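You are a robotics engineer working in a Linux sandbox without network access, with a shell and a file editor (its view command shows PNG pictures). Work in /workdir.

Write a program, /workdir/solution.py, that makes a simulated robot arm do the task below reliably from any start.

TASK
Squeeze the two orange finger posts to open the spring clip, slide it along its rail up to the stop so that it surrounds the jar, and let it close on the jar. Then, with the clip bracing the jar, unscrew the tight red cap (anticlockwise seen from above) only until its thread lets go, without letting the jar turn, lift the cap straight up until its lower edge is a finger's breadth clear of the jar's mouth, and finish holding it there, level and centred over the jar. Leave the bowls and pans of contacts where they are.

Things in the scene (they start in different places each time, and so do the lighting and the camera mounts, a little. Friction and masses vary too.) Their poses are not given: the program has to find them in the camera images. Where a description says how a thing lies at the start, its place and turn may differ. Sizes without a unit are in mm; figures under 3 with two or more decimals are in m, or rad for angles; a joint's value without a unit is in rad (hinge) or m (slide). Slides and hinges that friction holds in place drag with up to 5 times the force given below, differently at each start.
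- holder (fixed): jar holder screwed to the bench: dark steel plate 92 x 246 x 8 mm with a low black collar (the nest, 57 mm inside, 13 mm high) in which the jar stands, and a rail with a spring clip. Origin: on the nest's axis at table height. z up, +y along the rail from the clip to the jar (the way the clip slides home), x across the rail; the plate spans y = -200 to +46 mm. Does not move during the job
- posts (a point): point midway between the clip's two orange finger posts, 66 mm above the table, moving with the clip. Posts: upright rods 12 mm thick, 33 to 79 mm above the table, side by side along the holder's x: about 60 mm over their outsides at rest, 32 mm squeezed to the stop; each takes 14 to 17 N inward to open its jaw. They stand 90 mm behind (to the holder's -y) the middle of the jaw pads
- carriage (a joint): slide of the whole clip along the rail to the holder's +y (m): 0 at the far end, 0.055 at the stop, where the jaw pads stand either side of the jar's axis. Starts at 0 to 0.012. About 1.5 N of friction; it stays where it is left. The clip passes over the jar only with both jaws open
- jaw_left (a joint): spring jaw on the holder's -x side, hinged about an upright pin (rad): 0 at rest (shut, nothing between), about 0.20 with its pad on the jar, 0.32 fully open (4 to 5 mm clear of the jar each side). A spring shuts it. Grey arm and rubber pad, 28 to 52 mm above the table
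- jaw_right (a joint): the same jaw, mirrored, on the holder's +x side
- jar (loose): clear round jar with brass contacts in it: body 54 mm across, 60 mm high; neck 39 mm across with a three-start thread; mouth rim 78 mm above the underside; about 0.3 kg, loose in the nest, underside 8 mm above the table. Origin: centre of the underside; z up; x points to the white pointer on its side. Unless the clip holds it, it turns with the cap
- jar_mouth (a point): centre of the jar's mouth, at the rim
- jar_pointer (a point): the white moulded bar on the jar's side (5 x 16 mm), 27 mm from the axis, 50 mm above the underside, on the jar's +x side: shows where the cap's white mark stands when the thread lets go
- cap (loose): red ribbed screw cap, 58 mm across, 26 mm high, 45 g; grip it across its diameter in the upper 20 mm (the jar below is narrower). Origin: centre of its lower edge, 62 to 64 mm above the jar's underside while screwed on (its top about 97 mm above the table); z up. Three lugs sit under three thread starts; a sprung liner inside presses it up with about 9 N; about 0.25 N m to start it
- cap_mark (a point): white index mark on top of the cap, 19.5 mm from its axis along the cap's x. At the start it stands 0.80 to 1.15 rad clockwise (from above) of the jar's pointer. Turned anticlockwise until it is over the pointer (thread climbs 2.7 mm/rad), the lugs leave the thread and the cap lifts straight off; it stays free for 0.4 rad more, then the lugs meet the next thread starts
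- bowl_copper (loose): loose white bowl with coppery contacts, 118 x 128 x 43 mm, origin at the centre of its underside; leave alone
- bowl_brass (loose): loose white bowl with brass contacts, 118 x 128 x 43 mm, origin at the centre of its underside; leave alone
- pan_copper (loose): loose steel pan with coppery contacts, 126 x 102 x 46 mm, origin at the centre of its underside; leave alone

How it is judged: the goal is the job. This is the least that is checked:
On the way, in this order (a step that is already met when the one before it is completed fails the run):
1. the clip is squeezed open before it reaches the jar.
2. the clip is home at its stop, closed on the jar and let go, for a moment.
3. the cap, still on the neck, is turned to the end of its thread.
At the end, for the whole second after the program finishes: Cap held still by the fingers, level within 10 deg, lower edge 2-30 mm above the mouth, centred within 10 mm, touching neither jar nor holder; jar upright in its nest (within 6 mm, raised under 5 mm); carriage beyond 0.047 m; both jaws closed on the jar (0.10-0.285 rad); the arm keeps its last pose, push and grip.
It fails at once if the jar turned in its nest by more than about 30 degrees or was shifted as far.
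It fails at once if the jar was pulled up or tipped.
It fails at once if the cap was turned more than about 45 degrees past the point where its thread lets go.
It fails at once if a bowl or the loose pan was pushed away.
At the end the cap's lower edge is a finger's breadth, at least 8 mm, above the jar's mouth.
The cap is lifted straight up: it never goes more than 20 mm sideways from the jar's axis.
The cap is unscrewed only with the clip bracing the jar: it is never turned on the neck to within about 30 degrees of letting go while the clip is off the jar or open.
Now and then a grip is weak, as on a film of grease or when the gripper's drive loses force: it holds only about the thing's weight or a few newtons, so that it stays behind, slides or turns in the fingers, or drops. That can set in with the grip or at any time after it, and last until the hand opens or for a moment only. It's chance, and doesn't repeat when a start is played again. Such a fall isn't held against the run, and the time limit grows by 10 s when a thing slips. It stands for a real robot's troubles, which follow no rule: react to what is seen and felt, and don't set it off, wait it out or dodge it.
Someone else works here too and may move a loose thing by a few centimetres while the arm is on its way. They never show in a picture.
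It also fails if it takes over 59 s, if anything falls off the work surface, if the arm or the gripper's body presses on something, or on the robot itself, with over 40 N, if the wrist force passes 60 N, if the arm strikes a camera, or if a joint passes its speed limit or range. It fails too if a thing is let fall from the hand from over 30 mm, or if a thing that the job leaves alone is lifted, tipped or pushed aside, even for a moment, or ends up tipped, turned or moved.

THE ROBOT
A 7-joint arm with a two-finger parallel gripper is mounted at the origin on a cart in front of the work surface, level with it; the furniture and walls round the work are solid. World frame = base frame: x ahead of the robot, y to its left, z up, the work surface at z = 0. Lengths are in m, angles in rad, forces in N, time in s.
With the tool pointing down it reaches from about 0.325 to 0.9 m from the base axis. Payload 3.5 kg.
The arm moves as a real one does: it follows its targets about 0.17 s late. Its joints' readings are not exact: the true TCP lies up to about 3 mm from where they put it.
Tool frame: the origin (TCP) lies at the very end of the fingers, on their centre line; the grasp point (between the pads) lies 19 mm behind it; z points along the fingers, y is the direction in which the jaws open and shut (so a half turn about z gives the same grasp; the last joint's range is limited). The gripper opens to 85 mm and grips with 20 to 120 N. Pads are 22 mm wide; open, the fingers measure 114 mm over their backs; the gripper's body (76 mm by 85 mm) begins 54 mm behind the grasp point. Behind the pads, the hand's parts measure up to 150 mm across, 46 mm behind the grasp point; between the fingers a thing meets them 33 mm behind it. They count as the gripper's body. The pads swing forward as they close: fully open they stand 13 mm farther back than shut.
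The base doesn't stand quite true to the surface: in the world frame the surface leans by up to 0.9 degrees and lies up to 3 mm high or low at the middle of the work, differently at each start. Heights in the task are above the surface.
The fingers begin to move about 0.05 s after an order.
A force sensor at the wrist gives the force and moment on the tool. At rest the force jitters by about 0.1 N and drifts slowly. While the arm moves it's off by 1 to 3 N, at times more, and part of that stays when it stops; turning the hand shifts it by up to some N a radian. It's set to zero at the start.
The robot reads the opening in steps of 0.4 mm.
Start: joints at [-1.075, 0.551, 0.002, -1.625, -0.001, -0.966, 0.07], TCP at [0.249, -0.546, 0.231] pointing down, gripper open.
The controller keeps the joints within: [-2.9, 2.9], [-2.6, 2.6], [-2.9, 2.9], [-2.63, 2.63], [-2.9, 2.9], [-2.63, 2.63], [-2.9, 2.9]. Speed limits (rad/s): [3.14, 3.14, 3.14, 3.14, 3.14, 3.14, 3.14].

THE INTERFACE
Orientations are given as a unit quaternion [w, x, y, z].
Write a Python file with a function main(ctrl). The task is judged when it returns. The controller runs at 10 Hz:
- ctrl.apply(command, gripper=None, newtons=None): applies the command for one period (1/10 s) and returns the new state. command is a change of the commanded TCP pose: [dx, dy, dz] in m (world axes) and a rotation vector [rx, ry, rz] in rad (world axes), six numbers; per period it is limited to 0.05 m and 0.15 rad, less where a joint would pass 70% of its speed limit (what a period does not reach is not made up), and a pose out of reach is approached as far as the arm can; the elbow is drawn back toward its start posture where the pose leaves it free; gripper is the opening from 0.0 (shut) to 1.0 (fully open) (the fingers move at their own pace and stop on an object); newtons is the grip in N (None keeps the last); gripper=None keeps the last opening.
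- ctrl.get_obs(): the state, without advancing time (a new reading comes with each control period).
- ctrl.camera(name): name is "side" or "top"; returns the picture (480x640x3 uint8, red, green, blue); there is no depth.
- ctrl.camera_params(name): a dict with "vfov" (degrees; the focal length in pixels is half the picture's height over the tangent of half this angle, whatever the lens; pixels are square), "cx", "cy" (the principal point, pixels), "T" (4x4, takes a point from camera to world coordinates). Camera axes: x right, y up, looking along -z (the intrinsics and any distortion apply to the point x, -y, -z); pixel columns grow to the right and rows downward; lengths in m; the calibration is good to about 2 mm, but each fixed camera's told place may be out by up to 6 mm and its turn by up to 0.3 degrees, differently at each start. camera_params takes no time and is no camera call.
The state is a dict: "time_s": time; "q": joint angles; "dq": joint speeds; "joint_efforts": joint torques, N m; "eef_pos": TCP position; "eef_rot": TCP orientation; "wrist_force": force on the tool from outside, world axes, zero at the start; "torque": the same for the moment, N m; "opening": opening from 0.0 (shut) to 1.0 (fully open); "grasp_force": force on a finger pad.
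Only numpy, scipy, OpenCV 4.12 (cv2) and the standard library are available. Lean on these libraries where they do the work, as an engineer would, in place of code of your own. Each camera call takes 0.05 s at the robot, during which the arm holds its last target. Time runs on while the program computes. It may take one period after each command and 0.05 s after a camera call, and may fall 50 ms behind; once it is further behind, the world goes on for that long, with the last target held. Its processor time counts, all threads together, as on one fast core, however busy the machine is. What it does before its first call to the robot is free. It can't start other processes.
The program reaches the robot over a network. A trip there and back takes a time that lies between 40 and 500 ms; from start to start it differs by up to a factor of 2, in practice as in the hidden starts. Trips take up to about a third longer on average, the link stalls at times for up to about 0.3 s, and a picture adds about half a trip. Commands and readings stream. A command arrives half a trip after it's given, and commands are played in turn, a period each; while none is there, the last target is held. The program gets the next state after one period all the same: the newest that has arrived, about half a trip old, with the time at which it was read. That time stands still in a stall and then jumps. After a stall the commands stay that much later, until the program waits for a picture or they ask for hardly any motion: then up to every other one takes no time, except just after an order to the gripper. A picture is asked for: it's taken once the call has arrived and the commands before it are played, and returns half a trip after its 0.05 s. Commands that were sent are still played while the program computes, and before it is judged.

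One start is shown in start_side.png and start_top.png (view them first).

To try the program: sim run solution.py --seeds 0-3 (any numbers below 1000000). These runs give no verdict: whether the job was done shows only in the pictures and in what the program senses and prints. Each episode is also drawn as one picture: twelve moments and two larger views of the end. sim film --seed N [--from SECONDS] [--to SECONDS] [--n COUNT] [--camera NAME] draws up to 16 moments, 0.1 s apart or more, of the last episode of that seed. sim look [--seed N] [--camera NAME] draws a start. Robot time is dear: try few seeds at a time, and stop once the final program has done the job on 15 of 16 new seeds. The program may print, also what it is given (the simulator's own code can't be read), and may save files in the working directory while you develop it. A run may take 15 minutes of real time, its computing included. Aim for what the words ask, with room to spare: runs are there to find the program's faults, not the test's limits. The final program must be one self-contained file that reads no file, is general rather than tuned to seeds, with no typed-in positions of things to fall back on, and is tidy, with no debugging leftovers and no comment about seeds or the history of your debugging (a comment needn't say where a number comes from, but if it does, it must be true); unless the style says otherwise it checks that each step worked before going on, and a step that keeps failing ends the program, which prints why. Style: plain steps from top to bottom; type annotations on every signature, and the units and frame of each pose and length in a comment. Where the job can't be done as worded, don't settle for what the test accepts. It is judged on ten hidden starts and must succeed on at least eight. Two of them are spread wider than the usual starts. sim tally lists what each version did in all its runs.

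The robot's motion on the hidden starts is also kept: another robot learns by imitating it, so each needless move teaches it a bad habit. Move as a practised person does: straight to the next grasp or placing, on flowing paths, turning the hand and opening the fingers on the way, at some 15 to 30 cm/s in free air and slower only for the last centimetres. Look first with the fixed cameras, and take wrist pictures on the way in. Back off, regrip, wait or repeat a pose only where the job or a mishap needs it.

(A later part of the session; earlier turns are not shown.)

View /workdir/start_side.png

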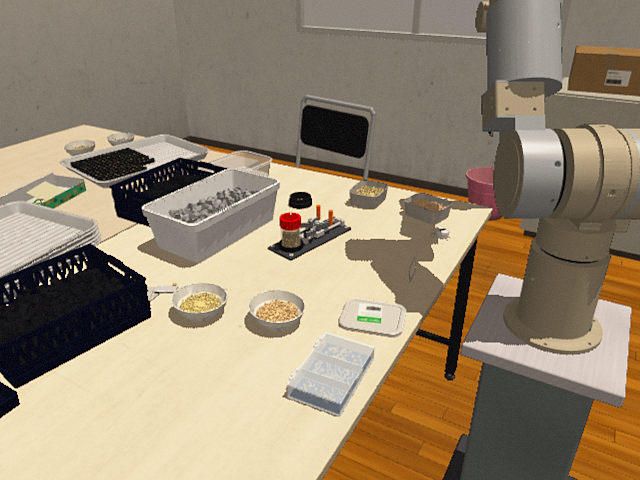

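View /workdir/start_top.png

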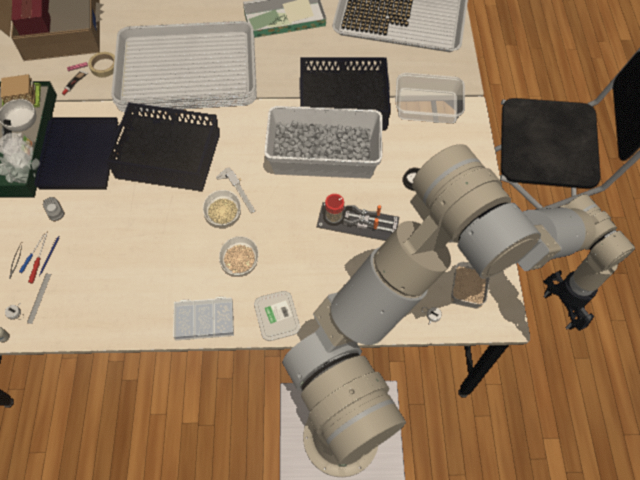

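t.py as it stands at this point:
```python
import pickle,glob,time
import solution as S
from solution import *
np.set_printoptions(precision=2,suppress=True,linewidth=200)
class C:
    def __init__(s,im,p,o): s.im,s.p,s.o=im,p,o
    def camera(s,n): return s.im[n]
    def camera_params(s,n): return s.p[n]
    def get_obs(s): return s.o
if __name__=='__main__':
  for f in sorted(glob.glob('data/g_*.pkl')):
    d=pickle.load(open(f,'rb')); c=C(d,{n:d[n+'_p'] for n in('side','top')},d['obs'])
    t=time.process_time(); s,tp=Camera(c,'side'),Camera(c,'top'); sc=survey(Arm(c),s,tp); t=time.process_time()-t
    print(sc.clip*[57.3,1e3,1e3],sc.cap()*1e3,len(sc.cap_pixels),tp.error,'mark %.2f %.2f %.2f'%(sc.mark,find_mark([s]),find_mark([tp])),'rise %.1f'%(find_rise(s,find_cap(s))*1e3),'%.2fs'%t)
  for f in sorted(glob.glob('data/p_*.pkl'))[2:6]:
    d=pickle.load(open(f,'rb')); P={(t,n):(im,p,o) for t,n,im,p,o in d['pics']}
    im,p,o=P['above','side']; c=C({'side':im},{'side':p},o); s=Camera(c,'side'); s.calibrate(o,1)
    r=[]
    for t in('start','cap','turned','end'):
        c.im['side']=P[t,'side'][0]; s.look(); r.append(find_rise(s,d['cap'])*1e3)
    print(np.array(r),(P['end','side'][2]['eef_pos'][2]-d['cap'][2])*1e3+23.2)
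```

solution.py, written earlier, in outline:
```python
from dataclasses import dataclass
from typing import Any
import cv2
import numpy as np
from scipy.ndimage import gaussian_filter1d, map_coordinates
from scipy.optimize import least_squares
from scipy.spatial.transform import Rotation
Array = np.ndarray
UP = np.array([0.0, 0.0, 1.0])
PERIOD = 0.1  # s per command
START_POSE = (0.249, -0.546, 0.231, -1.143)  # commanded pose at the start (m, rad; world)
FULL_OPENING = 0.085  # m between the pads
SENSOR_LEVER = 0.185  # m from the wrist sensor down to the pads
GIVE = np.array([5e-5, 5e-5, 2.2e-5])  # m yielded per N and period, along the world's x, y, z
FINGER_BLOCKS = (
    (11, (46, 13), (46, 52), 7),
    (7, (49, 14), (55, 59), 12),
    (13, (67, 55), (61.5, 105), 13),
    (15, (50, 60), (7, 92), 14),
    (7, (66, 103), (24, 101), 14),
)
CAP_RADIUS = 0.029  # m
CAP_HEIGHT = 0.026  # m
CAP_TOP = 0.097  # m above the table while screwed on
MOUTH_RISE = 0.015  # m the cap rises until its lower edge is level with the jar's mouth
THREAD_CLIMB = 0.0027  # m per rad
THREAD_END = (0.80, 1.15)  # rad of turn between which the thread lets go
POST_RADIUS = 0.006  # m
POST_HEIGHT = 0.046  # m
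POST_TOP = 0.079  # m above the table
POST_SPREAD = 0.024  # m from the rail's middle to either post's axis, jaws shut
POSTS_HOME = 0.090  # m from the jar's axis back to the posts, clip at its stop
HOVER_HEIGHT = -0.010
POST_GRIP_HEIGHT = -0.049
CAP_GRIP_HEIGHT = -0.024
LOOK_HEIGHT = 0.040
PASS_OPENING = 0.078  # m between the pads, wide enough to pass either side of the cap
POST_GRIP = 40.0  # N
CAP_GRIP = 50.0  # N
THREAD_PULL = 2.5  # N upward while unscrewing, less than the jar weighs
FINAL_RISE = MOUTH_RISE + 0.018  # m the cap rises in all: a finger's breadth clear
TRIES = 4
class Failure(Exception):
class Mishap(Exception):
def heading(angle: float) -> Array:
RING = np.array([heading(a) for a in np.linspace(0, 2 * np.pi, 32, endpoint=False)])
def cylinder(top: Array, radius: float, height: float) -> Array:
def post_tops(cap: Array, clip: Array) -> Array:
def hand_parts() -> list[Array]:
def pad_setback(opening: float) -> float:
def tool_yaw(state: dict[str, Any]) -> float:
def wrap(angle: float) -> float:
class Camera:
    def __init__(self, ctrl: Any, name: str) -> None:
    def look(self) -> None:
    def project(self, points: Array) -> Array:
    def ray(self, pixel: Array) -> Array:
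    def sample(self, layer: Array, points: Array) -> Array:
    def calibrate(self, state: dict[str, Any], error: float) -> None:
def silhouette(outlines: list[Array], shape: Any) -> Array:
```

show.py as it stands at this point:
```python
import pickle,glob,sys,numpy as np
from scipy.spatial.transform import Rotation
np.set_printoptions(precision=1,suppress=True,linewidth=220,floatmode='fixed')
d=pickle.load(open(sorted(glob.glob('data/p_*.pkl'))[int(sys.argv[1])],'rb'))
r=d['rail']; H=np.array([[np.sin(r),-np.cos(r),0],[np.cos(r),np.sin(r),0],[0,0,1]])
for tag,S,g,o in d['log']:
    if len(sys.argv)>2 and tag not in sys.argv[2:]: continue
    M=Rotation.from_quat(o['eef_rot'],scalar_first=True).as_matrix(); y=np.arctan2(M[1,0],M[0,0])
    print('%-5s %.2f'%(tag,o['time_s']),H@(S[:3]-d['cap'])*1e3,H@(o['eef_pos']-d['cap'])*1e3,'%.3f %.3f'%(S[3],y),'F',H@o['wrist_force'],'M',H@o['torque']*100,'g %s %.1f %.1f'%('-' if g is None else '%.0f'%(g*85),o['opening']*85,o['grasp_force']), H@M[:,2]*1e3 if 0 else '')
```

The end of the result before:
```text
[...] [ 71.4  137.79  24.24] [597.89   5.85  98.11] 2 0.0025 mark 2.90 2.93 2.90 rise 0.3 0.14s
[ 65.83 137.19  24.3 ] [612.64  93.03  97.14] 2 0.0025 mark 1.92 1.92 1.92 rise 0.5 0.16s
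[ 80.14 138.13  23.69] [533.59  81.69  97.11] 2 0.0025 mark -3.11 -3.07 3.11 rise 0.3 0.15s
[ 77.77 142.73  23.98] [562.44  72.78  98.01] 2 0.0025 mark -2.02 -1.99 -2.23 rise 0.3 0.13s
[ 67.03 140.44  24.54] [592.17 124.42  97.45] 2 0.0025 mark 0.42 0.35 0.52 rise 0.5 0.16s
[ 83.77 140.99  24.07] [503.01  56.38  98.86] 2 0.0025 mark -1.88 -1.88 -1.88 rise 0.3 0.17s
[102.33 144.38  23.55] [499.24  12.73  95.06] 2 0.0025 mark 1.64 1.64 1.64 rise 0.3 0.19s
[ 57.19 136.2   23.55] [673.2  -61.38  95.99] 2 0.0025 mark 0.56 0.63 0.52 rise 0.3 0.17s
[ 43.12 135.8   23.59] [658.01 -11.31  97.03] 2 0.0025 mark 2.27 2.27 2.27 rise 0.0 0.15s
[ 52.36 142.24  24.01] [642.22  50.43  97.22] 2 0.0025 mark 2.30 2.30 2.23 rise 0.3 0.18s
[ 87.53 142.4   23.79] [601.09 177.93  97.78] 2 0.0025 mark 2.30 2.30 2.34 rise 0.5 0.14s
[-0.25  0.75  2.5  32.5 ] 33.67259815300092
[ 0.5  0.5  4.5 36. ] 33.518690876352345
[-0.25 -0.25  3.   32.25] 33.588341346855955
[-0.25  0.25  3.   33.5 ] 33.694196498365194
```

```bash
cd /workdir; cat solution.py harness.py > dev.py; sim run dev.py --seeds 3-6 | grep -v drawn; python3 show.py -1 | awk 'NR>28' | cut -c1-150
cat > plot.py <<'E'
import pickle,glob,sys,cv2,numpy as np
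from solution import *
from t import C
fs=sorted(glob.glob('data/p_*.pkl'))[-int(sys.argv[1]):]; tiles=[]
for f in fs:
    d=pickle.load(open(f,'rb')); L=d['log']
    U=[l for l in L if l[0]=='unscrew']
    if U:
        y0=tool_yaw(U[0][3]); 
        print('%.0f turn %.2f Fz:'%(d['cap'][0]*1e3,U[-1][1][3]-U[0][1][3]),' '.join('%.1f'%l[3]['wrist_force'][2] for l in U),'|',' '.join('%.1f'%l[3]['wrist_force'][2] for l in L if l[0]=='lift'), 'Mlat %.2f'%max(np.hypot(*l[3]['torque'][:2]) for l in U))
    tag,n,im,p,o=d['pics'][-1]; c=Camera(C({'side':im},{'side':p},o),'side'); u,v=c.project(d['cap']).astype(int)
    t=cv2.resize(im[v-45:v+45,u-35:u+45,::-1],None,fx=5,fy=5,interpolation=cv2.INTER_CUBIC); cv2.putText(t,'%.0f'%(d['cap'][0]*1e3),(5,440),0,1,(255,0,0),2); tiles.append(t)
while len(tiles)%4: tiles.append(tiles[0]*0)
cv2.imwrite('m.png',np.vstack([np.hstack(tiles[i:i+4]) for i in range(0,len(tiles),4)]))
E
python3 plot.py 4
```

View /workdir/m.png

```text
seed 3: ran (13.89 s, 0.14 s of it while the program computed)
  peaks (forces smoothed over 0.04 s; joint_speed as a share of its limit): {'wrist_N': 14.19, 'joint_speed': 0.25}
  printed:
    done: the cap is held 18 mm above the mouth
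    cap [606.1   2.1  91.3] rail 71 first [-8.   0.5  6.7] second [-5.6  3.   2.9] cams [('side', 0.0012), ('top', 0.0025)] end [-1.1 -0.2 10.1]
seed 4: ran (14.78 s, 0.12 s of it while the program computed)
  peaks (forces smoothed over 0.04 s; joint_speed as a share of its limit): {'wrist_N': 19.26, 'joint_speed': 0.24}
  printed:
    done: the cap is held 18 mm above the mouth
    cap [530.8  81.7  96.1] rail 80 first [2.7 0.4 1. ] second [ 0.1 -0.1 -0.1] cams [('side', 0.0012), ('top', 0.0025)] end [ 0.3 -1.  11. ]
seed 5: ran (17.47 s, 0.13 s of it while the program computed)
  peaks (forces smoothed over 0.04 s; joint_speed as a share of its limit): {'wrist_N': 13.6, 'joint_speed': 0.25}
  printed:
    cap: the grip on the cap gave way
    done: the cap is held 17 mm above the mouth
    cap [614.3  94.2  92.3] rail 66 first [-1.1 -1.7  4.9] second [-0.9  0.4  0.5] cams [('side', 0.0012), ('top', 0.0025)] end [-1.5  0.4 11. ]
seed 6: ran (14.08 s, 0.12 s of it while the program computed)
  peaks (forces smoothed over 0.04 s; joint_speed as a share of its limit): {'wrist_N': 13.88, 'joint_speed': 0.24}
  printed:
    done: the cap is held 18 mm above the mouth
    cap [565.2  71.5  94.7] rail 78 first [-3.2  1.3  3.4] second [-3.1  2.   1.8] cams [('side', 0.0012), ('top', 0.0025)] end [-2.  -0.5 10.9]
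4 run
move  3.51 [  -1.1 -139.0   -3.8] [  -4.2 -158.6   22.0] -1.993 -1.960 F [ 0.5  1.1 -0.0] M [ 5.6 -6.5 -1.4] g - 85.0 0.0 
move  3.61 [  -1.1 -138.9   -5.1] [  -3.3 -146.6   10.5] -1.993 -1.975 F [ 0.2  1.5 -0.1] M [11.2 -8.1 -1.3] g - 85.0 0.0 
reach_o 3.68 [  -1.1 -138.9   -5.1] [  -3.1 -142.2    3.3] -1.993 -1.983 F [ 1.2  1.8 -0.8] M [ 8.0 -7.4 -2.7] g - 85.0 0.0 
move  4.00 [  -1.1 -138.8   -6.4] [  -0.9 -139.0   -4.0] -1.993 -1.993 F [ 1.2  0.5 -0.2] M [ 3.5 -5.2 -1.5] g - 85.0 0.0 
move  4.10 [  -1.1 -138.6  -12.1] [  -0.8 -138.9   -4.2] -1.993 -1.993 F [1.0 0.3 0.3] M [ 3.0 -6.0 -1.8] g - 85.0 0.0 
move  4.21 [  -1.0 -138.1  -21.6] [  -0.4 -138.6   -5.6] -1.993 -1.993 F [1.5 0.4 0.7] M [ 4.3 -5.2 -0.4] g - 85.0 0.0 
move  4.28 [  -1.0 -137.6  -32.0] [  -0.3 -138.3   -9.0] -1.993 -1.993 F [1.1 0.5 0.9] M [ 3.3 -5.0  0.4] g - 85.0 0.0 
move  4.40 [  -0.9 -137.2  -41.6] [  -0.7 -138.0  -18.8] -1.993 -1.993 F [1.8 0.9 0.4] M [ 3.4 -8.4 -1.9] g - 85.0 0.0 
move  4.51 [  -0.9 -136.9  -47.3] [  -1.2 -137.7  -29.9] -1.993 -1.993 F [ 0.2  0.6 -0.1] M [ 3.5 -4.9 -1.0] g - 85.0 0.0 
move  4.60 [  -0.9 -136.8  -48.5] [  -1.5 -137.5  -38.6] -1.993 -1.993 F [ 1.5  0.9 -0.6] M [ 2.6 -6.3 -0.2] g - 85.0 0.0 
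close_o 4.70 [  -0.9 -136.8  -48.5] [  -1.7 -137.3  -45.0] -1.993 -1.993 F [ 1.1  0.5 -0.6] M [ 4.9 -7.5 -0.3] g 79 85.0 0.0 
close_o 4.80 [  -0.9 -136.8  -48.5] [  -1.3 -137.1  -47.4] -1.993 -1.993 F [ 0.9  0.4 -0.9] M [ 2.6 -6.7 -3.0] g 73 79.3 0.0 
close_o 4.91 [  -0.9 -136.8  -47.9] [  -0.8 -136.9  -47.7] -1.993 -1.993 F [ 1.0  0.5 -0.3] M [ 1.4 -5.5 -2.4] g 67 73.1 0.0 
close_o 5.00 [  -0.9 -136.8  -46.6] [  -1.0 -136.9  -48.2] -1.993 -1.993 F [ 0.8  0.4 -0.4] M [ 3.5 -5.6 -1.9] g 61 67.4 0.0 
close_o 5.11 [  -0.9 -136.8  -45.5] [  -0.1 -136.8  -47.5] -1.993 -1.993 F [ 2.0  0.8 -0.2] M [  0.1 -18.1  -1.5] g 55 61.3 0.4 
close_o 5.20 [  -0.8 -136.8  -44.6] [   0.4 -137.3  -46.0] -1.993 -1.994 F [ 2.2  0.5 -0.8] M [ 13.4 -27.3  -5.8] g 49 55.5 11.3 
close_o 5.31 [  -0.8 -136.8  -43.9] [   0.4 -138.0  -44.7] -1.993 -1.994 F [ 3.4 -1.9 -5.5] M [-38.5 -39.8 -10.0] g 43 49.4 13.0 
close_o 5.40 [  -0.7 -136.9  -43.4] [   0.4 -138.2  -43.8] -1.993 -1.994 F [ 3.7 -3.0 -3.9] M [-64.9 -48.2 -11.7] g 37 43.6 14.3 
close_o 5.50 [  -0.6 -137.1  -43.3] [   0.4 -138.1  -43.0] -1.993 -1.994 F [ 3.7 -3.7 -1.7] M [-78.6 -52.9 -15.1] g 31 37.5 15.5 
close_o 5.61 [  -0.4 -137.3  -43.3] [   0.2 -138.2  -42.5] -1.993 -1.994 F [ 3.1 -3.9 -0.6] M [-79.9 -48.9 -18.7] g 25 31.3 16.7 
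close_o 5.69 [  -0.3 -137.5  -43.3] [   0.6 -138.1  -42.2] -1.993 -1.994 F [ 3.3 -3.5  2.6] M [-68.0 -64.3 -18.3] g 21 28.1 41.1 
slide_c 5.80 [  -0.2 -137.0  -43.3] [   0.6 -138.0  -42.2] -1.993 -1.994 F [ 3.7 -3.9  4.4] M [-79.1 -65.1 -20.0] g - 28.1 41.2 
slide_c 5.91 [  -0.0 -134.7  -43.1] [   0.6 -138.0  -42.3] -1.993 -1.994 F [ 3.5 -3.8  5.7] M [-75.9 -70.9 -18.3] g - 28.1 41.3 
slide_c 6.00 [   0.2 -130.5  -43.0] [   0.6 -138.0  -42.3] -1.993 -1.994 F [ 3.4 -5.1  5.8] M [-96.2 -63.6 -20.1] g - 28.1 41.3 
slide_c 6.11 [   0.3 -125.1  -42.9] [   0.6 -137.6  -42.2] -1.993 -1.996 F [ 3.7 -6.0  5.1] M [-112.0  -72.5  -16.7] g - 28.1 41.3 
slide_c 6.20 [   0.5 -119.5  -42.7] [   0.6 -134.7  -42.1] -1.993 -1.996 F [ 3.5 -6.4  1.0] M [-113.4  -73.9  -13.4] g - 28.1 41.0 
slide_c 6.31 [   0.7 -113.9  -42.7] [   0.5 -129.4  -42.0] -1.993 -1.996 F [ 2.7 -5.8  0.4] M [-112.3  -72.9  -15.9] g - 28.1 41.0 
slide_c 6.40 [   0.9 -108.3  -42.7] [   0.5 -124.5  -42.0] -1.993 -1.996 F [ 2.9 -5.7  1.0] M [-110.0  -64.8  -14.1] g - 28.1 41.0 
slide_c 6.51 [   1.0 -102.7  -42.7] [   0.4 -118.6  -41.9] -1.993 -1.996 F [ 3.4 -5.8  1.8] M [-110.5  -58.4  -16.1] g - 28.1 41.1 
slide_c 6.60 [  1.2 -97.1 -42.6] [   0.4 -113.5  -41.9] -1.993 -1.996 F [ 1.7 -5.4  2.8] M [-111.6  -46.5  -15.6] g - 28.1 41.1 
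slide_c 6.70 [  1.3 -91.7 -42.5] [   0.3 -108.0  -41.8] -1.993 -1.996 F [ 0.9 -5.3  4.9] M [-112.7  -39.9  -15.3] g - 28.1 41.2 
slide_c 6.80 [  1.4 -87.4 -42.4] [   0.3 -102.5  -41.8] -1.993 -1.996 F [ 0.6 -6.1  4.4] M [-110.2  -30.3  -17.5] g - 28.1 41.2 
slide_c 6.89 [  1.4 -85.1 -42.3] [  0.2 -97.6 -41.8] -1.993 -1.996 F [ 0.3 -5.2  4.6] M [-110.8  -24.8  -16.0] g - 28.1 41.2 
slide_c 7.00 [  1.5 -84.6 -42.2] [  0.2 -92.5 -41.7] -1.993 -1.996 F [ 0.5 -5.1  5.2] M [-108.6  -19.5  -18.0] g - 28.1 41.2 
slide_c 7.10 [  1.5 -83.9 -42.1] [  0.1 -89.9 -41.6] -1.993 -1.995 F [ 0.8 -8.5  4.5] M [-162.4  -28.3  -16.5] g - 28.1 41.2 
slide_c 7.20 [  1.6 -83.2 -42.0] [  0.1 -89.9 -41.6] -1.993 -1.996 F [ 0.5 -9.7  4.4] M [-186.4  -37.9  -15.4] g - 28.1 41.2 
slide_c 7.30 [  1.7 -82.5 -41.9] [  0.1 -89.9 -41.6] -1.993 -1.997 F [  0.9 -11.0   4.4] M [-204.2  -38.8  -14.5] g - 28.1 41.2 
let_go 7.40 [  0.4 -88.4 -41.6] [  0.1 -89.9 -41.6] -1.993 -1.997 F [  1.1 -12.5   4.7] M [-232.9  -44.0  -15.2] g 32 28.1 41.2 
let_go 7.50 [  0.4 -88.4 -41.6] [ -0.2 -89.8 -42.0] -1.993 -1.996 F [  2.3 -13.3   4.1] M [-254.5  -66.3  -17.6] g 44 32.4 16.8 
let_go 7.60 [  0.4 -88.4 -41.6] [ -0.4 -89.3 -42.6] -1.993 -1.995 F [ 4.2 -6.1 -8.0] M [-103.6 -108.7  -13.9] g 55 40.7 12.4 
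let_go 7.71 [  0.4 -88.4 -41.6] [ -1.0 -86.9 -41.9] -1.993 -1.992 F [1.1 0.7 0.0] M [ 8.0 -2.9 -0.9] g 67 53.3 0.0 
let_go 7.80 [  0.4 -88.4 -41.6] [ -0.5 -87.4 -41.6] -1.993 -1.991 F [1.0 0.3 0.2] M [ 1.1 -3.9 -1.4] g 78 63.4 0.0 
move  7.91 [  0.4 -86.9 -41.3] [ -0.2 -87.9 -41.5] -1.993 -1.992 F [ 1.2  0.2 -0.3] M [ 3.4 -2.9 -1.5] g - 75.7 0.0 
move  8.00 [  0.4 -79.8 -39.9] [ -0.0 -88.0 -41.4] -1.993 -1.992 F [ 1.1  0.4 -0.4] M [ 2.4 -3.7  0.1] g - 77.8 0.0 
move  8.10 [  0.3 -67.2 -37.4] [  0.0 -87.4 -41.3] -1.993 -1.994 F [ 1.0  0.1 -0.4] M [ 0.4 -4.8 -1.8] g - 77.8 0.0 
move  8.10 [  0.2 -51.9 -34.3] [  0.0 -87.4 -41.3] -1.993 -1.994 F [ 1.0  0.1 -0.4] M [ 0.4 -4.8 -1.8] g - 77.8 0.0 
move  8.30 [  0.2 -36.5 -31.3] [  1.0 -71.8 -37.5] -1.993 -1.992 F [1.3 2.0 0.7] M [10.0 -6.8 -1.5] g - 77.8 0.0 
move  8.41 [  0.1 -21.2 -28.2] [  0.2 -65.9 -36.4] -1.993 -1.994 F [ 1.1 -0.5 -1.3] M [-6.0 -5.0 -1.7] g - 77.8 0.0 
move  8.49 [  0.0  -8.6 -25.7] [  0.2 -57.0 -34.8] -1.993 -1.994 F [ 1.0  0.3 -0.5] M [-0.2 -5.4 -2.4] g - 77.8 0.0 
move  8.60 [  0.0  -1.5 -24.3] [  0.4 -40.5 -31.7] -1.993 -1.993 F [0.7 2.0 0.6] M [ 4.1 -6.7 -1.9] g - 77.8 0.0 
move  8.70 [  0.0   0.0 -24.0] [  0.1 -25.5 -29.0] -1.993 -1.991 F [ 3.0  0.5 -0.7] M [ 6.6 -6.3 -2.2] g - 77.8 0.0 
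close_o 8.80 [  0.0   0.0 -24.0] [ -0.2 -12.6 -26.6] -1.993 -1.991 F [1.4 2.1 0.1] M [ 8.6 -7.6 -1.9] g 72 77.8 0.0 
close_o 8.91 [  0.0   0.0 -23.8] [ -0.3  -4.0 -24.9] -1.993 -1.991 F [ 1.2  1.2 -0.1] M [ 5.9 -6.3 -2.8] g 66 77.8 0.0 
close_o 9.00 [  0.0   0.0 -23.1] [ -0.3  -1.6 -24.3] -1.993 -1.992 F [ 1.1  0.4 -0.2] M [ 5.9 -6.6 -0.5] g 60 72.1 0.0 
close_o 9.10 [  0.0   0.0 -23.1] [ -0.2  -1.2 -24.1] -1.993 -1.993 F [ 0.9  0.0 -0.0] M [ 3.7 -7.0 -0.7] g 54 66.3 0.0 
close_o 9.20 [  0.0   0.0 -23.1] [ -0.7  -0.4 -24.2] -1.993 -1.992 F [ 1.1  0.4 -0.2] M [ 5.7 -6.8 -1.2] g 49 60.2 0.0 
close_o 9.28 [  0.0  -0.0 -23.1] [ -0.5  -0.1 -23.5] -1.993 -1.992 F [ 0.5 -0.0 -1.2] M [-7.1  2.4 -4.0] g 49 55.8 53.3 
unscrew 9.28 [  0.0  -0.0 -22.5] [ -0.5  -0.1 -23.5] -1.993 -1.992 F [ 0.5 -0.0 -1.2] M [-7.1  2.4 -4.0] g - 55.8 53.3 
unscrew 9.50 [ -0.0  -0.0 -22.4] [ -0.5  -0.0 -23.3] -1.973 -1.993 F [ 0.6 -0.1 -3.6] M [-0.1  4.5 -1.5] g - 56.2 42.5 
unscrew 9.60 [ -0.1  -0.1 -22.3] [ -0.4   0.1 -22.7] -1.933 -1.993 F [-0.4  0.1  0.2] M [ 2.5 28.5 -2.2] g - 57.6 2.1 
let_go 9.95 [ -0.4   0.1 -22.7] [ -0.4  -0.3 -21.9] -1.933 -1.943 F [-1.0  0.3 -0.2] M [ 3.3 29.6 -2.8] g 59 57.6 1.5 
let_go 10.05 [ -0.4   0.1 -22.7] [  0.1  -0.2 -21.9] -1.933 -1.937 F [-0.1  0.7 -0.3] M [10.0 15.2 -3.5] g 68 58.7 0.6 
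let_go 10.15 [ -0.4   0.1 -22.7] [  0.4   0.2 -21.9] -1.933 -1.934 F [1.2 0.6 0.0] M [ 4.5 -3.6 -0.9] g 78 67.4 0.0 
move  10.24 [ -0.4   0.1 -20.3] [  0.1   0.1 -22.2] -1.935 -1.933 F [ 1.1  0.3 -0.4] M [ 4.6 -5.6 -2.4] g - 76.4 0.0 
move  10.35 [-0.3  0.1 -9.2] [ -0.2   0.2 -22.2] -1.946 -1.933 F [ 0.8  0.5 -0.3] M [ 4.5 -6.5 -2.0] g - 77.8 0.0 
move  10.45 [-0.2  0.1  8.6] [ -1.0  -0.3 -20.1] -1.963 -1.936 F [ 0.3  0.7 -0.9] M [ 3.3 -5.0  0.0] g - 77.8 0.0 
move  10.55 [-0.1  0.0 26.5] [ -1.5  -0.6 -11.6] -1.980 -1.944 F [ 0.5  0.6 -1.1] M [ 4.6 -6.6 -1.2] g - 77.8 0.0 
move  10.65 [-0.0  0.0 37.6] [-0.2 -0.2  4.5] -1.990 -1.958 F [ 0.5  1.3 -1.2] M [ 4.0 -7.1 -0.7] g - 77.8 0.0 
move  10.76 [ 0.0  0.0 40.0] [ 1.2  0.4 23.6] -1.993 -1.974 F [ 1.6  2.0 -0.2] M [ 4.2 -9.2 -2.1] g - 77.8 0.0 
take_ca 10.85 [ 0.0  0.0 40.0] [ 1.4  0.8 34.7] -1.993 -1.984 F [1.3 0.5 0.7] M [ 3.0 -6.2 -1.4] g - 77.8 0.0 
move  11.12 [ 0.0 -0.0 38.2] [-0.6 -0.3 39.3] -1.993 -1.993 F [ 1.4  0.5 -0.0] M [ 3.2 -7.3 -2.0] g - 77.8 0.0 
move  11.22 [ 0.0  0.0 29.7] [-0.4 -0.3 39.4] -1.993 -1.994 F [ 1.4  0.4 -0.2] M [ 3.0 -7.0 -1.4] g - 77.8 0.0 
move  11.32 [ 0.0  0.0 15.7] [ 0.1  0.5 38.9] -1.993 -1.993 F [1.1 0.9 0.2] M [ 3.7 -6.9 -1.4] g - 77.8 0.0 
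move  11.42 [-0.0 -0.0  0.3] [ 0.9  1.1 33.2] -1.993 -1.993 F [0.9 0.6 0.9] M [ 6.0 -6.9 -0.5] g - 77.8 0.0 
move  11.51 [  0.0   0.0 -13.7] [ 0.3  0.6 22.0] -1.993 -1.993 F [ 1.0  0.6 -0.1] M [ 3.1 -7.8 -2.9] g - 77.8 0.0 
move  11.62 [  0.0   0.0 -22.2] [-0.3  0.1  5.6] -1.993 -1.993 F [1.4 1.4 0.6] M [ 3.1 -6.7 -0.6] g - 77.8 0.0 
move  11.72 [  0.0   0.0 -24.0] [-0.8 -0.3 -9.6] -1.993 -1.993 F [ 0.8  0.2 -0.8] M [ 1.8 -3.3  0.0] g - 77.8 0.0 
close_o 11.82 [ -0.0  -0.0 -24.0] [ -1.0  -0.5 -18.6] -1.993 -1.993 F [ 0.6 -0.3 -0.4] M [ 4.0 -5.9 -1.9] g 72 77.8 0.0 
close_o 11.93 [ -0.0  -0.0 -23.8] [ -0.5  -0.3 -22.6] -1.993 -1.993 F [ 1.3  0.5 -0.4] M [ 4.0 -5.0 -1.1] g 66 72.1 0.0 
close_o 12.02 [ -0.0  -0.0 -23.1] [  0.1   0.1 -22.8] -1.993 -1.993 F [1.3 0.4 0.2] M [ 4.3 -5.4 -1.0] g 60 66.3 0.0 
close_o 12.12 [ -0.0  -0.0 -23.1] [  0.2   0.2 -23.0] -1.993 -1.993 F [ 1.6  0.7 -0.0] M [ 4.1 -7.2 -0.9] g 54 60.2 0.0 
close_o 12.22 [  0.0  -0.0 -23.1] [  0.1   0.1 -22.6] -1.993 -1.993 F [ 0.5 -0.3  1.6] M [-15.6  18.9  -0.6] g 49 55.8 52.7 
unscrew 12.32 [  0.0  -0.0 -22.5] [  0.2   0.1 -22.6] -1.993 -1.993 F [0.7 0.3 1.3] M [-1.5  2.7  0.2] g - 55.8 52.8 
unscrew 12.43 [ -0.0  -0.0 -22.4] [  0.2   0.1 -22.6] -1.973 -1.993 F [1.1 0.3 1.4] M [-0.9  0.7 -0.2] g - 55.8 52.8 
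unscrew 12.52 [ -0.0  -0.0 -22.2] [  0.2   0.1 -22.5] -1.933 -1.990 F [ 1.5 -0.1 -0.5] M [-3.4 -8.7 -4.2] g - 55.8 52.9 
unscrew 12.62 [ -0.0  -0.0 -21.9] [ -0.0   0.1 -22.4] -1.873 -1.974 F [ 1.9  0.3 -1.4] M [  2.5 -15.8 -10.1] g - 55.8 53.1 
unscrew 12.71 [  0.0  -0.1 -21.7] [ -0.4   0.1 -22.3] -1.803 -1.944 F [ 1.1  0.8 -2.9] M [  9.4 -14.9  -8.8] g - 55.8 53.3 
unscrew 12.82 [  0.0  -0.0 -21.5] [ -0.7   0.1 -22.2] -1.733 -1.890 F [ 1.2  1.4 -3.3] M [ 13.5 -14.5 -10.2] g - 55.8 53.5 
unscrew 12.93 [  0.1  -0.0 -21.3] [ -0.7   0.1 -21.9] -1.663 -1.823 F [ 1.6  1.0 -4.1] M [ 16.0 -13.6  -8.1] g - 55.8 53.6 
unscrew 13.03 [  0.1   0.0 -21.2] [ -0.7   0.0 -21.7] -1.593 -1.755 F [ 0.0  0.8 -4.2] M [ 18.0 -11.3  -9.5] g - 55.8 53.7 
unscrew 13.12 [  0.1   0.1 -21.0] [ -0.7  -0.1 -21.6] -1.523 -1.692 F [ 0.5  1.6 -5.0] M [16.3 -9.1 -8.4] g - 55.8 53.7 
unscrew 13.22 [  0.1   0.1 -20.9] [ -0.7  -0.2 -21.4] -1.453 -1.616 F [ 0.2  1.2 -5.0] M [ 14.9 -10.0  -7.9] g - 55.8 53.7 
unscrew 13.31 [  0.1   0.1 -20.7] [ -0.6  -0.2 -21.2] -1.383 -1.558 F [ 0.3  1.0 -5.0] M [ 16.9 -11.4  -8.3] g - 55.8 53.7 
unscrew 13.42 [  0.1   0.2 -20.6] [ -0.8  -0.0 -21.0] -1.313 -1.483 F [-0.1  1.0 -3.5] M [ 22.3   1.3 -12.7] g - 55.8 53.7 
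unscrew 13.53 [  0.1   0.2 -20.4] [ -0.9   0.2 -20.9] -1.243 -1.407 F [-0.8  1.0 -3.1] M [29.1 10.7 -9.2] g - 55.8 53.8 
unscrew 13.62 [  0.1   0.3 -20.2] [ -1.0   0.3 -20.7] -1.173 -1.342 F [-1.7  1.9 -3.4] M [ 31.3  15.6 -10.2] g - 55.8 53.8 
unscrew 13.72 [  0.0   0.3 -20.1] [ -1.0   0.3 -20.5] -1.128 -1.272 F [-1.1  1.2 -3.6] M [30.5 20.9 -8.4] g - 55.8 53.8 
unscrew 13.82 [ -0.1   0.4 -20.0] [ -1.0   0.3 -20.3] -1.083 -1.202 F [-1.2  1.3 -3.5] M [33.1 20.0 -7.5] g - 55.8 53.8 
unscrew 13.92 [ -0.1   0.5 -19.9] [ -1.0   0.2 -20.2] -1.038 -1.152 F [-1.2  1.2 -3.1] M [28.9 18.8 -8.9] g - 55.8 53.8 
unscrew 14.02 [ -0.2   0.6 -19.8] [ -1.1   0.2 -20.0] -0.993 -1.104 F [-1.4  1.3 -2.7] M [27.2 22.7 -8.1] g - 55.8 53.8 
unscrew 14.12 [ -0.3   0.6 -19.7] [ -1.3   0.3 -19.9] -0.948 -1.054 F [-3.1  0.9 -1.7] M [21.2 32.4 -7.9] g - 55.8 53.8 
unscrew 14.20 [ -0.4   0.7 -19.5] [ -1.3   0.2 -19.8] -0.903 -1.020 F [-2.5  1.0 -1.5] M [14.7 39.2 -7.9] g - 55.8 53.9 
unscrew 14.31 [ -0.5   0.7 -19.4] [ -1.2   0.0 -19.4] -0.858 -0.971 F [-2.4 -0.1  2.1] M [-7.8 49.0 -3.3] g - 55.8 54.3 
unscrew 14.42 [ -0.6   0.7 -19.2] [ -1.0  -0.1 -18.9] -0.851 -0.922 F [-2.1 -0.9  3.0] M [-16.5  56.7  -4.8] g - 55.8 54.3 
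lift  14.52 [ -0.8   0.6 -16.9] [ -1.0  -0.2 -18.7] -0.851 -0.884 F [-2.9 -0.8  2.7] M [-14.8  52.0  -0.7] g - 55.8 54.3 
lift  14.62 [ -0.9   0.6 -16.7] [ -1.1  -0.2 -18.6] -0.851 -0.860 F [-1.7 -0.9  2.2] M [-16.1  39.1  -2.2] g - 55.8 54.3 
lift  14.72 [ -1.1   0.5 -16.6] [ -1.1  -0.2 -17.7] -0.851 -0.854 F [-1.4 -1.1  0.9] M [-20.7  31.1  -0.9] g - 55.8 54.2 
lift  14.82 [ -1.2   0.4 -14.8] [ -1.1  -0.0 -16.9] -0.851 -0.852 F [-1.5 -1.8 -0.2] M [-21.2  30.3   1.8] g - 55.8 54.1 
lift  14.92 [ -1.3   0.4 -12.3] [ -1.2   0.4 -16.1] -0.851 -0.851 F [-1.3 -1.0 -0.8] M [-18.6  29.7   1.2] g - 55.8 54.0 
lift  15.03 [ -1.4   0.3 -10.1] [ -1.3   0.5 -15.1] -0.851 -0.850 F [-0.8 -0.5 -0.8] M [-10.4  15.6   0.8] g - 55.8 54.0 
lift  15.12 [-1.4  0.3 -7.1] [ -1.1   0.8 -13.1] -0.851 -0.850 F [-0.8 -0.4 -0.8] M [-7.2 12.8  2.2] g - 55.8 54.0 
lift  15.22 [-1.5  0.2 -2.1] [ -1.1   0.7 -10.3] -0.851 -0.850 F [-0.7 -0.7 -0.6] M [-3.3  4.8  2.0] g - 55.8 54.0 
lift  15.26 [-1.5  0.2  2.9] [-1.1  0.7 -9.4] -0.851 -0.850 F [-0.7 -0.4 -0.8] M [0.8 0.7 2.9] g - 55.8 54.0 
lift  15.42 [-1.5  0.2  7.0] [-1.4  0.4 -3.4] -0.851 -0.850 F [ 0.2 -0.3 -1.1] M [ 0.3  1.1 -0.2] g - 55.8 54.0 
lift  15.52 [-1.5  0.2  8.9] [-1.2  0.5  1.4] -0.851 -0.850 F [-0.4 -0.4 -1.4] M [-0.5  1.1 -0.8] g - 55.8 54.0 
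lift  15.61 [-1.5  0.2  9.7] [-1.3  0.4  5.0] -0.851 -0.851 F [-0.5 -0.3 -0.9] M [1.0 2.3 1.2] g - 55.8 54.0 
lift  15.72 [-1.5  0.2 10.4] [-1.3  0.4  8.2] -0.851 -0.851 F [ 0.0 -0.3 -0.7] M [0.4 0.5 1.0] g - 55.8 54.0 
lift  15.82 [-1.5  0.2 10.4] [-1.5  0.3  9.4] -0.851 -0.851 F [ 0.3 -0.3 -0.6] M [-0.5  1.6 -0.6] g - 55.8 54.0 
take_ca 16.10 [-1.5  0.2 10.4] [-1.5  0.4 11.0] -0.851 -0.851 F [-0.0 -0.3 -0.4] M [0.3 0.1 0.5] g - 55.8 54.0 
606 turn 1.09 Fz: -3.1 -5.1 -8.4 -9.6 -11.5 -11.2 -9.9 -8.7 -8.3 -7.8 -7.9 -7.3 -6.6 -5.8 -5.4 -5.8 -4.8 -3.4 -1.7 1.9 | 1.8 1.8 -0.4 -1.0 -1.2 -1.0 -1.3 -0.6 -0.8 -1.4 -0.8 -1.2 -0.8 -0.7 Mlat 0.54
565 turn 0.96 Fz: -0.5 -0.1 -2.6 -4.4 -4.8 -4.7 -5.2 -4.0 -4.5 -4.8 -2.8 -3.4 -3.6 -3.8 -2.2 -2.2 2.5 1.9 | 3.0 2.9 1.6 0.5 -0.7 -0.8 -0.3 -0.4 -0.3 -0.1 -0.3 -0.3 -0.1 -0.2 -0.1 0.1 Mlat 0.56
531 turn 1.08 Fz: 0.0 -0.0 -0.7 -3.0 -4.2 -4.4 -4.6 -5.2 -5.2 -6.0 -5.8 -4.7 -5.7 -5.5 -5.5 -5.6 -4.2 -4.6 -4.3 -4.4 -3.4 -3.0 0.3 | 2.4 2.0 2.0 0.9 0.7 -0.0 -0.4 -0.5 -0.6 -0.5 -0.1 -0.5 -0.7 -0.5 -0.6 -0.4 -0.3 Mlat 0.75
614 turn 1.14 Fz: -1.2 -3.6 0.2 1.3 1.4 -0.5 -1.4 -2.9 -3.3 -4.1 -4.2 -5.0 -5.0 -5.0 -3.5 -3.1 -3.4 -3.6 -3.5 -3.1 -2.7 -1.7 -1.5 2.1 3.0 | 2.7 2.2 0.9 -0.2 -0.8 -0.8 -0.8 -0.6 -0.8 -1.1 -1.4 -0.9 -0.7 -0.6 Mlat 0.59
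```

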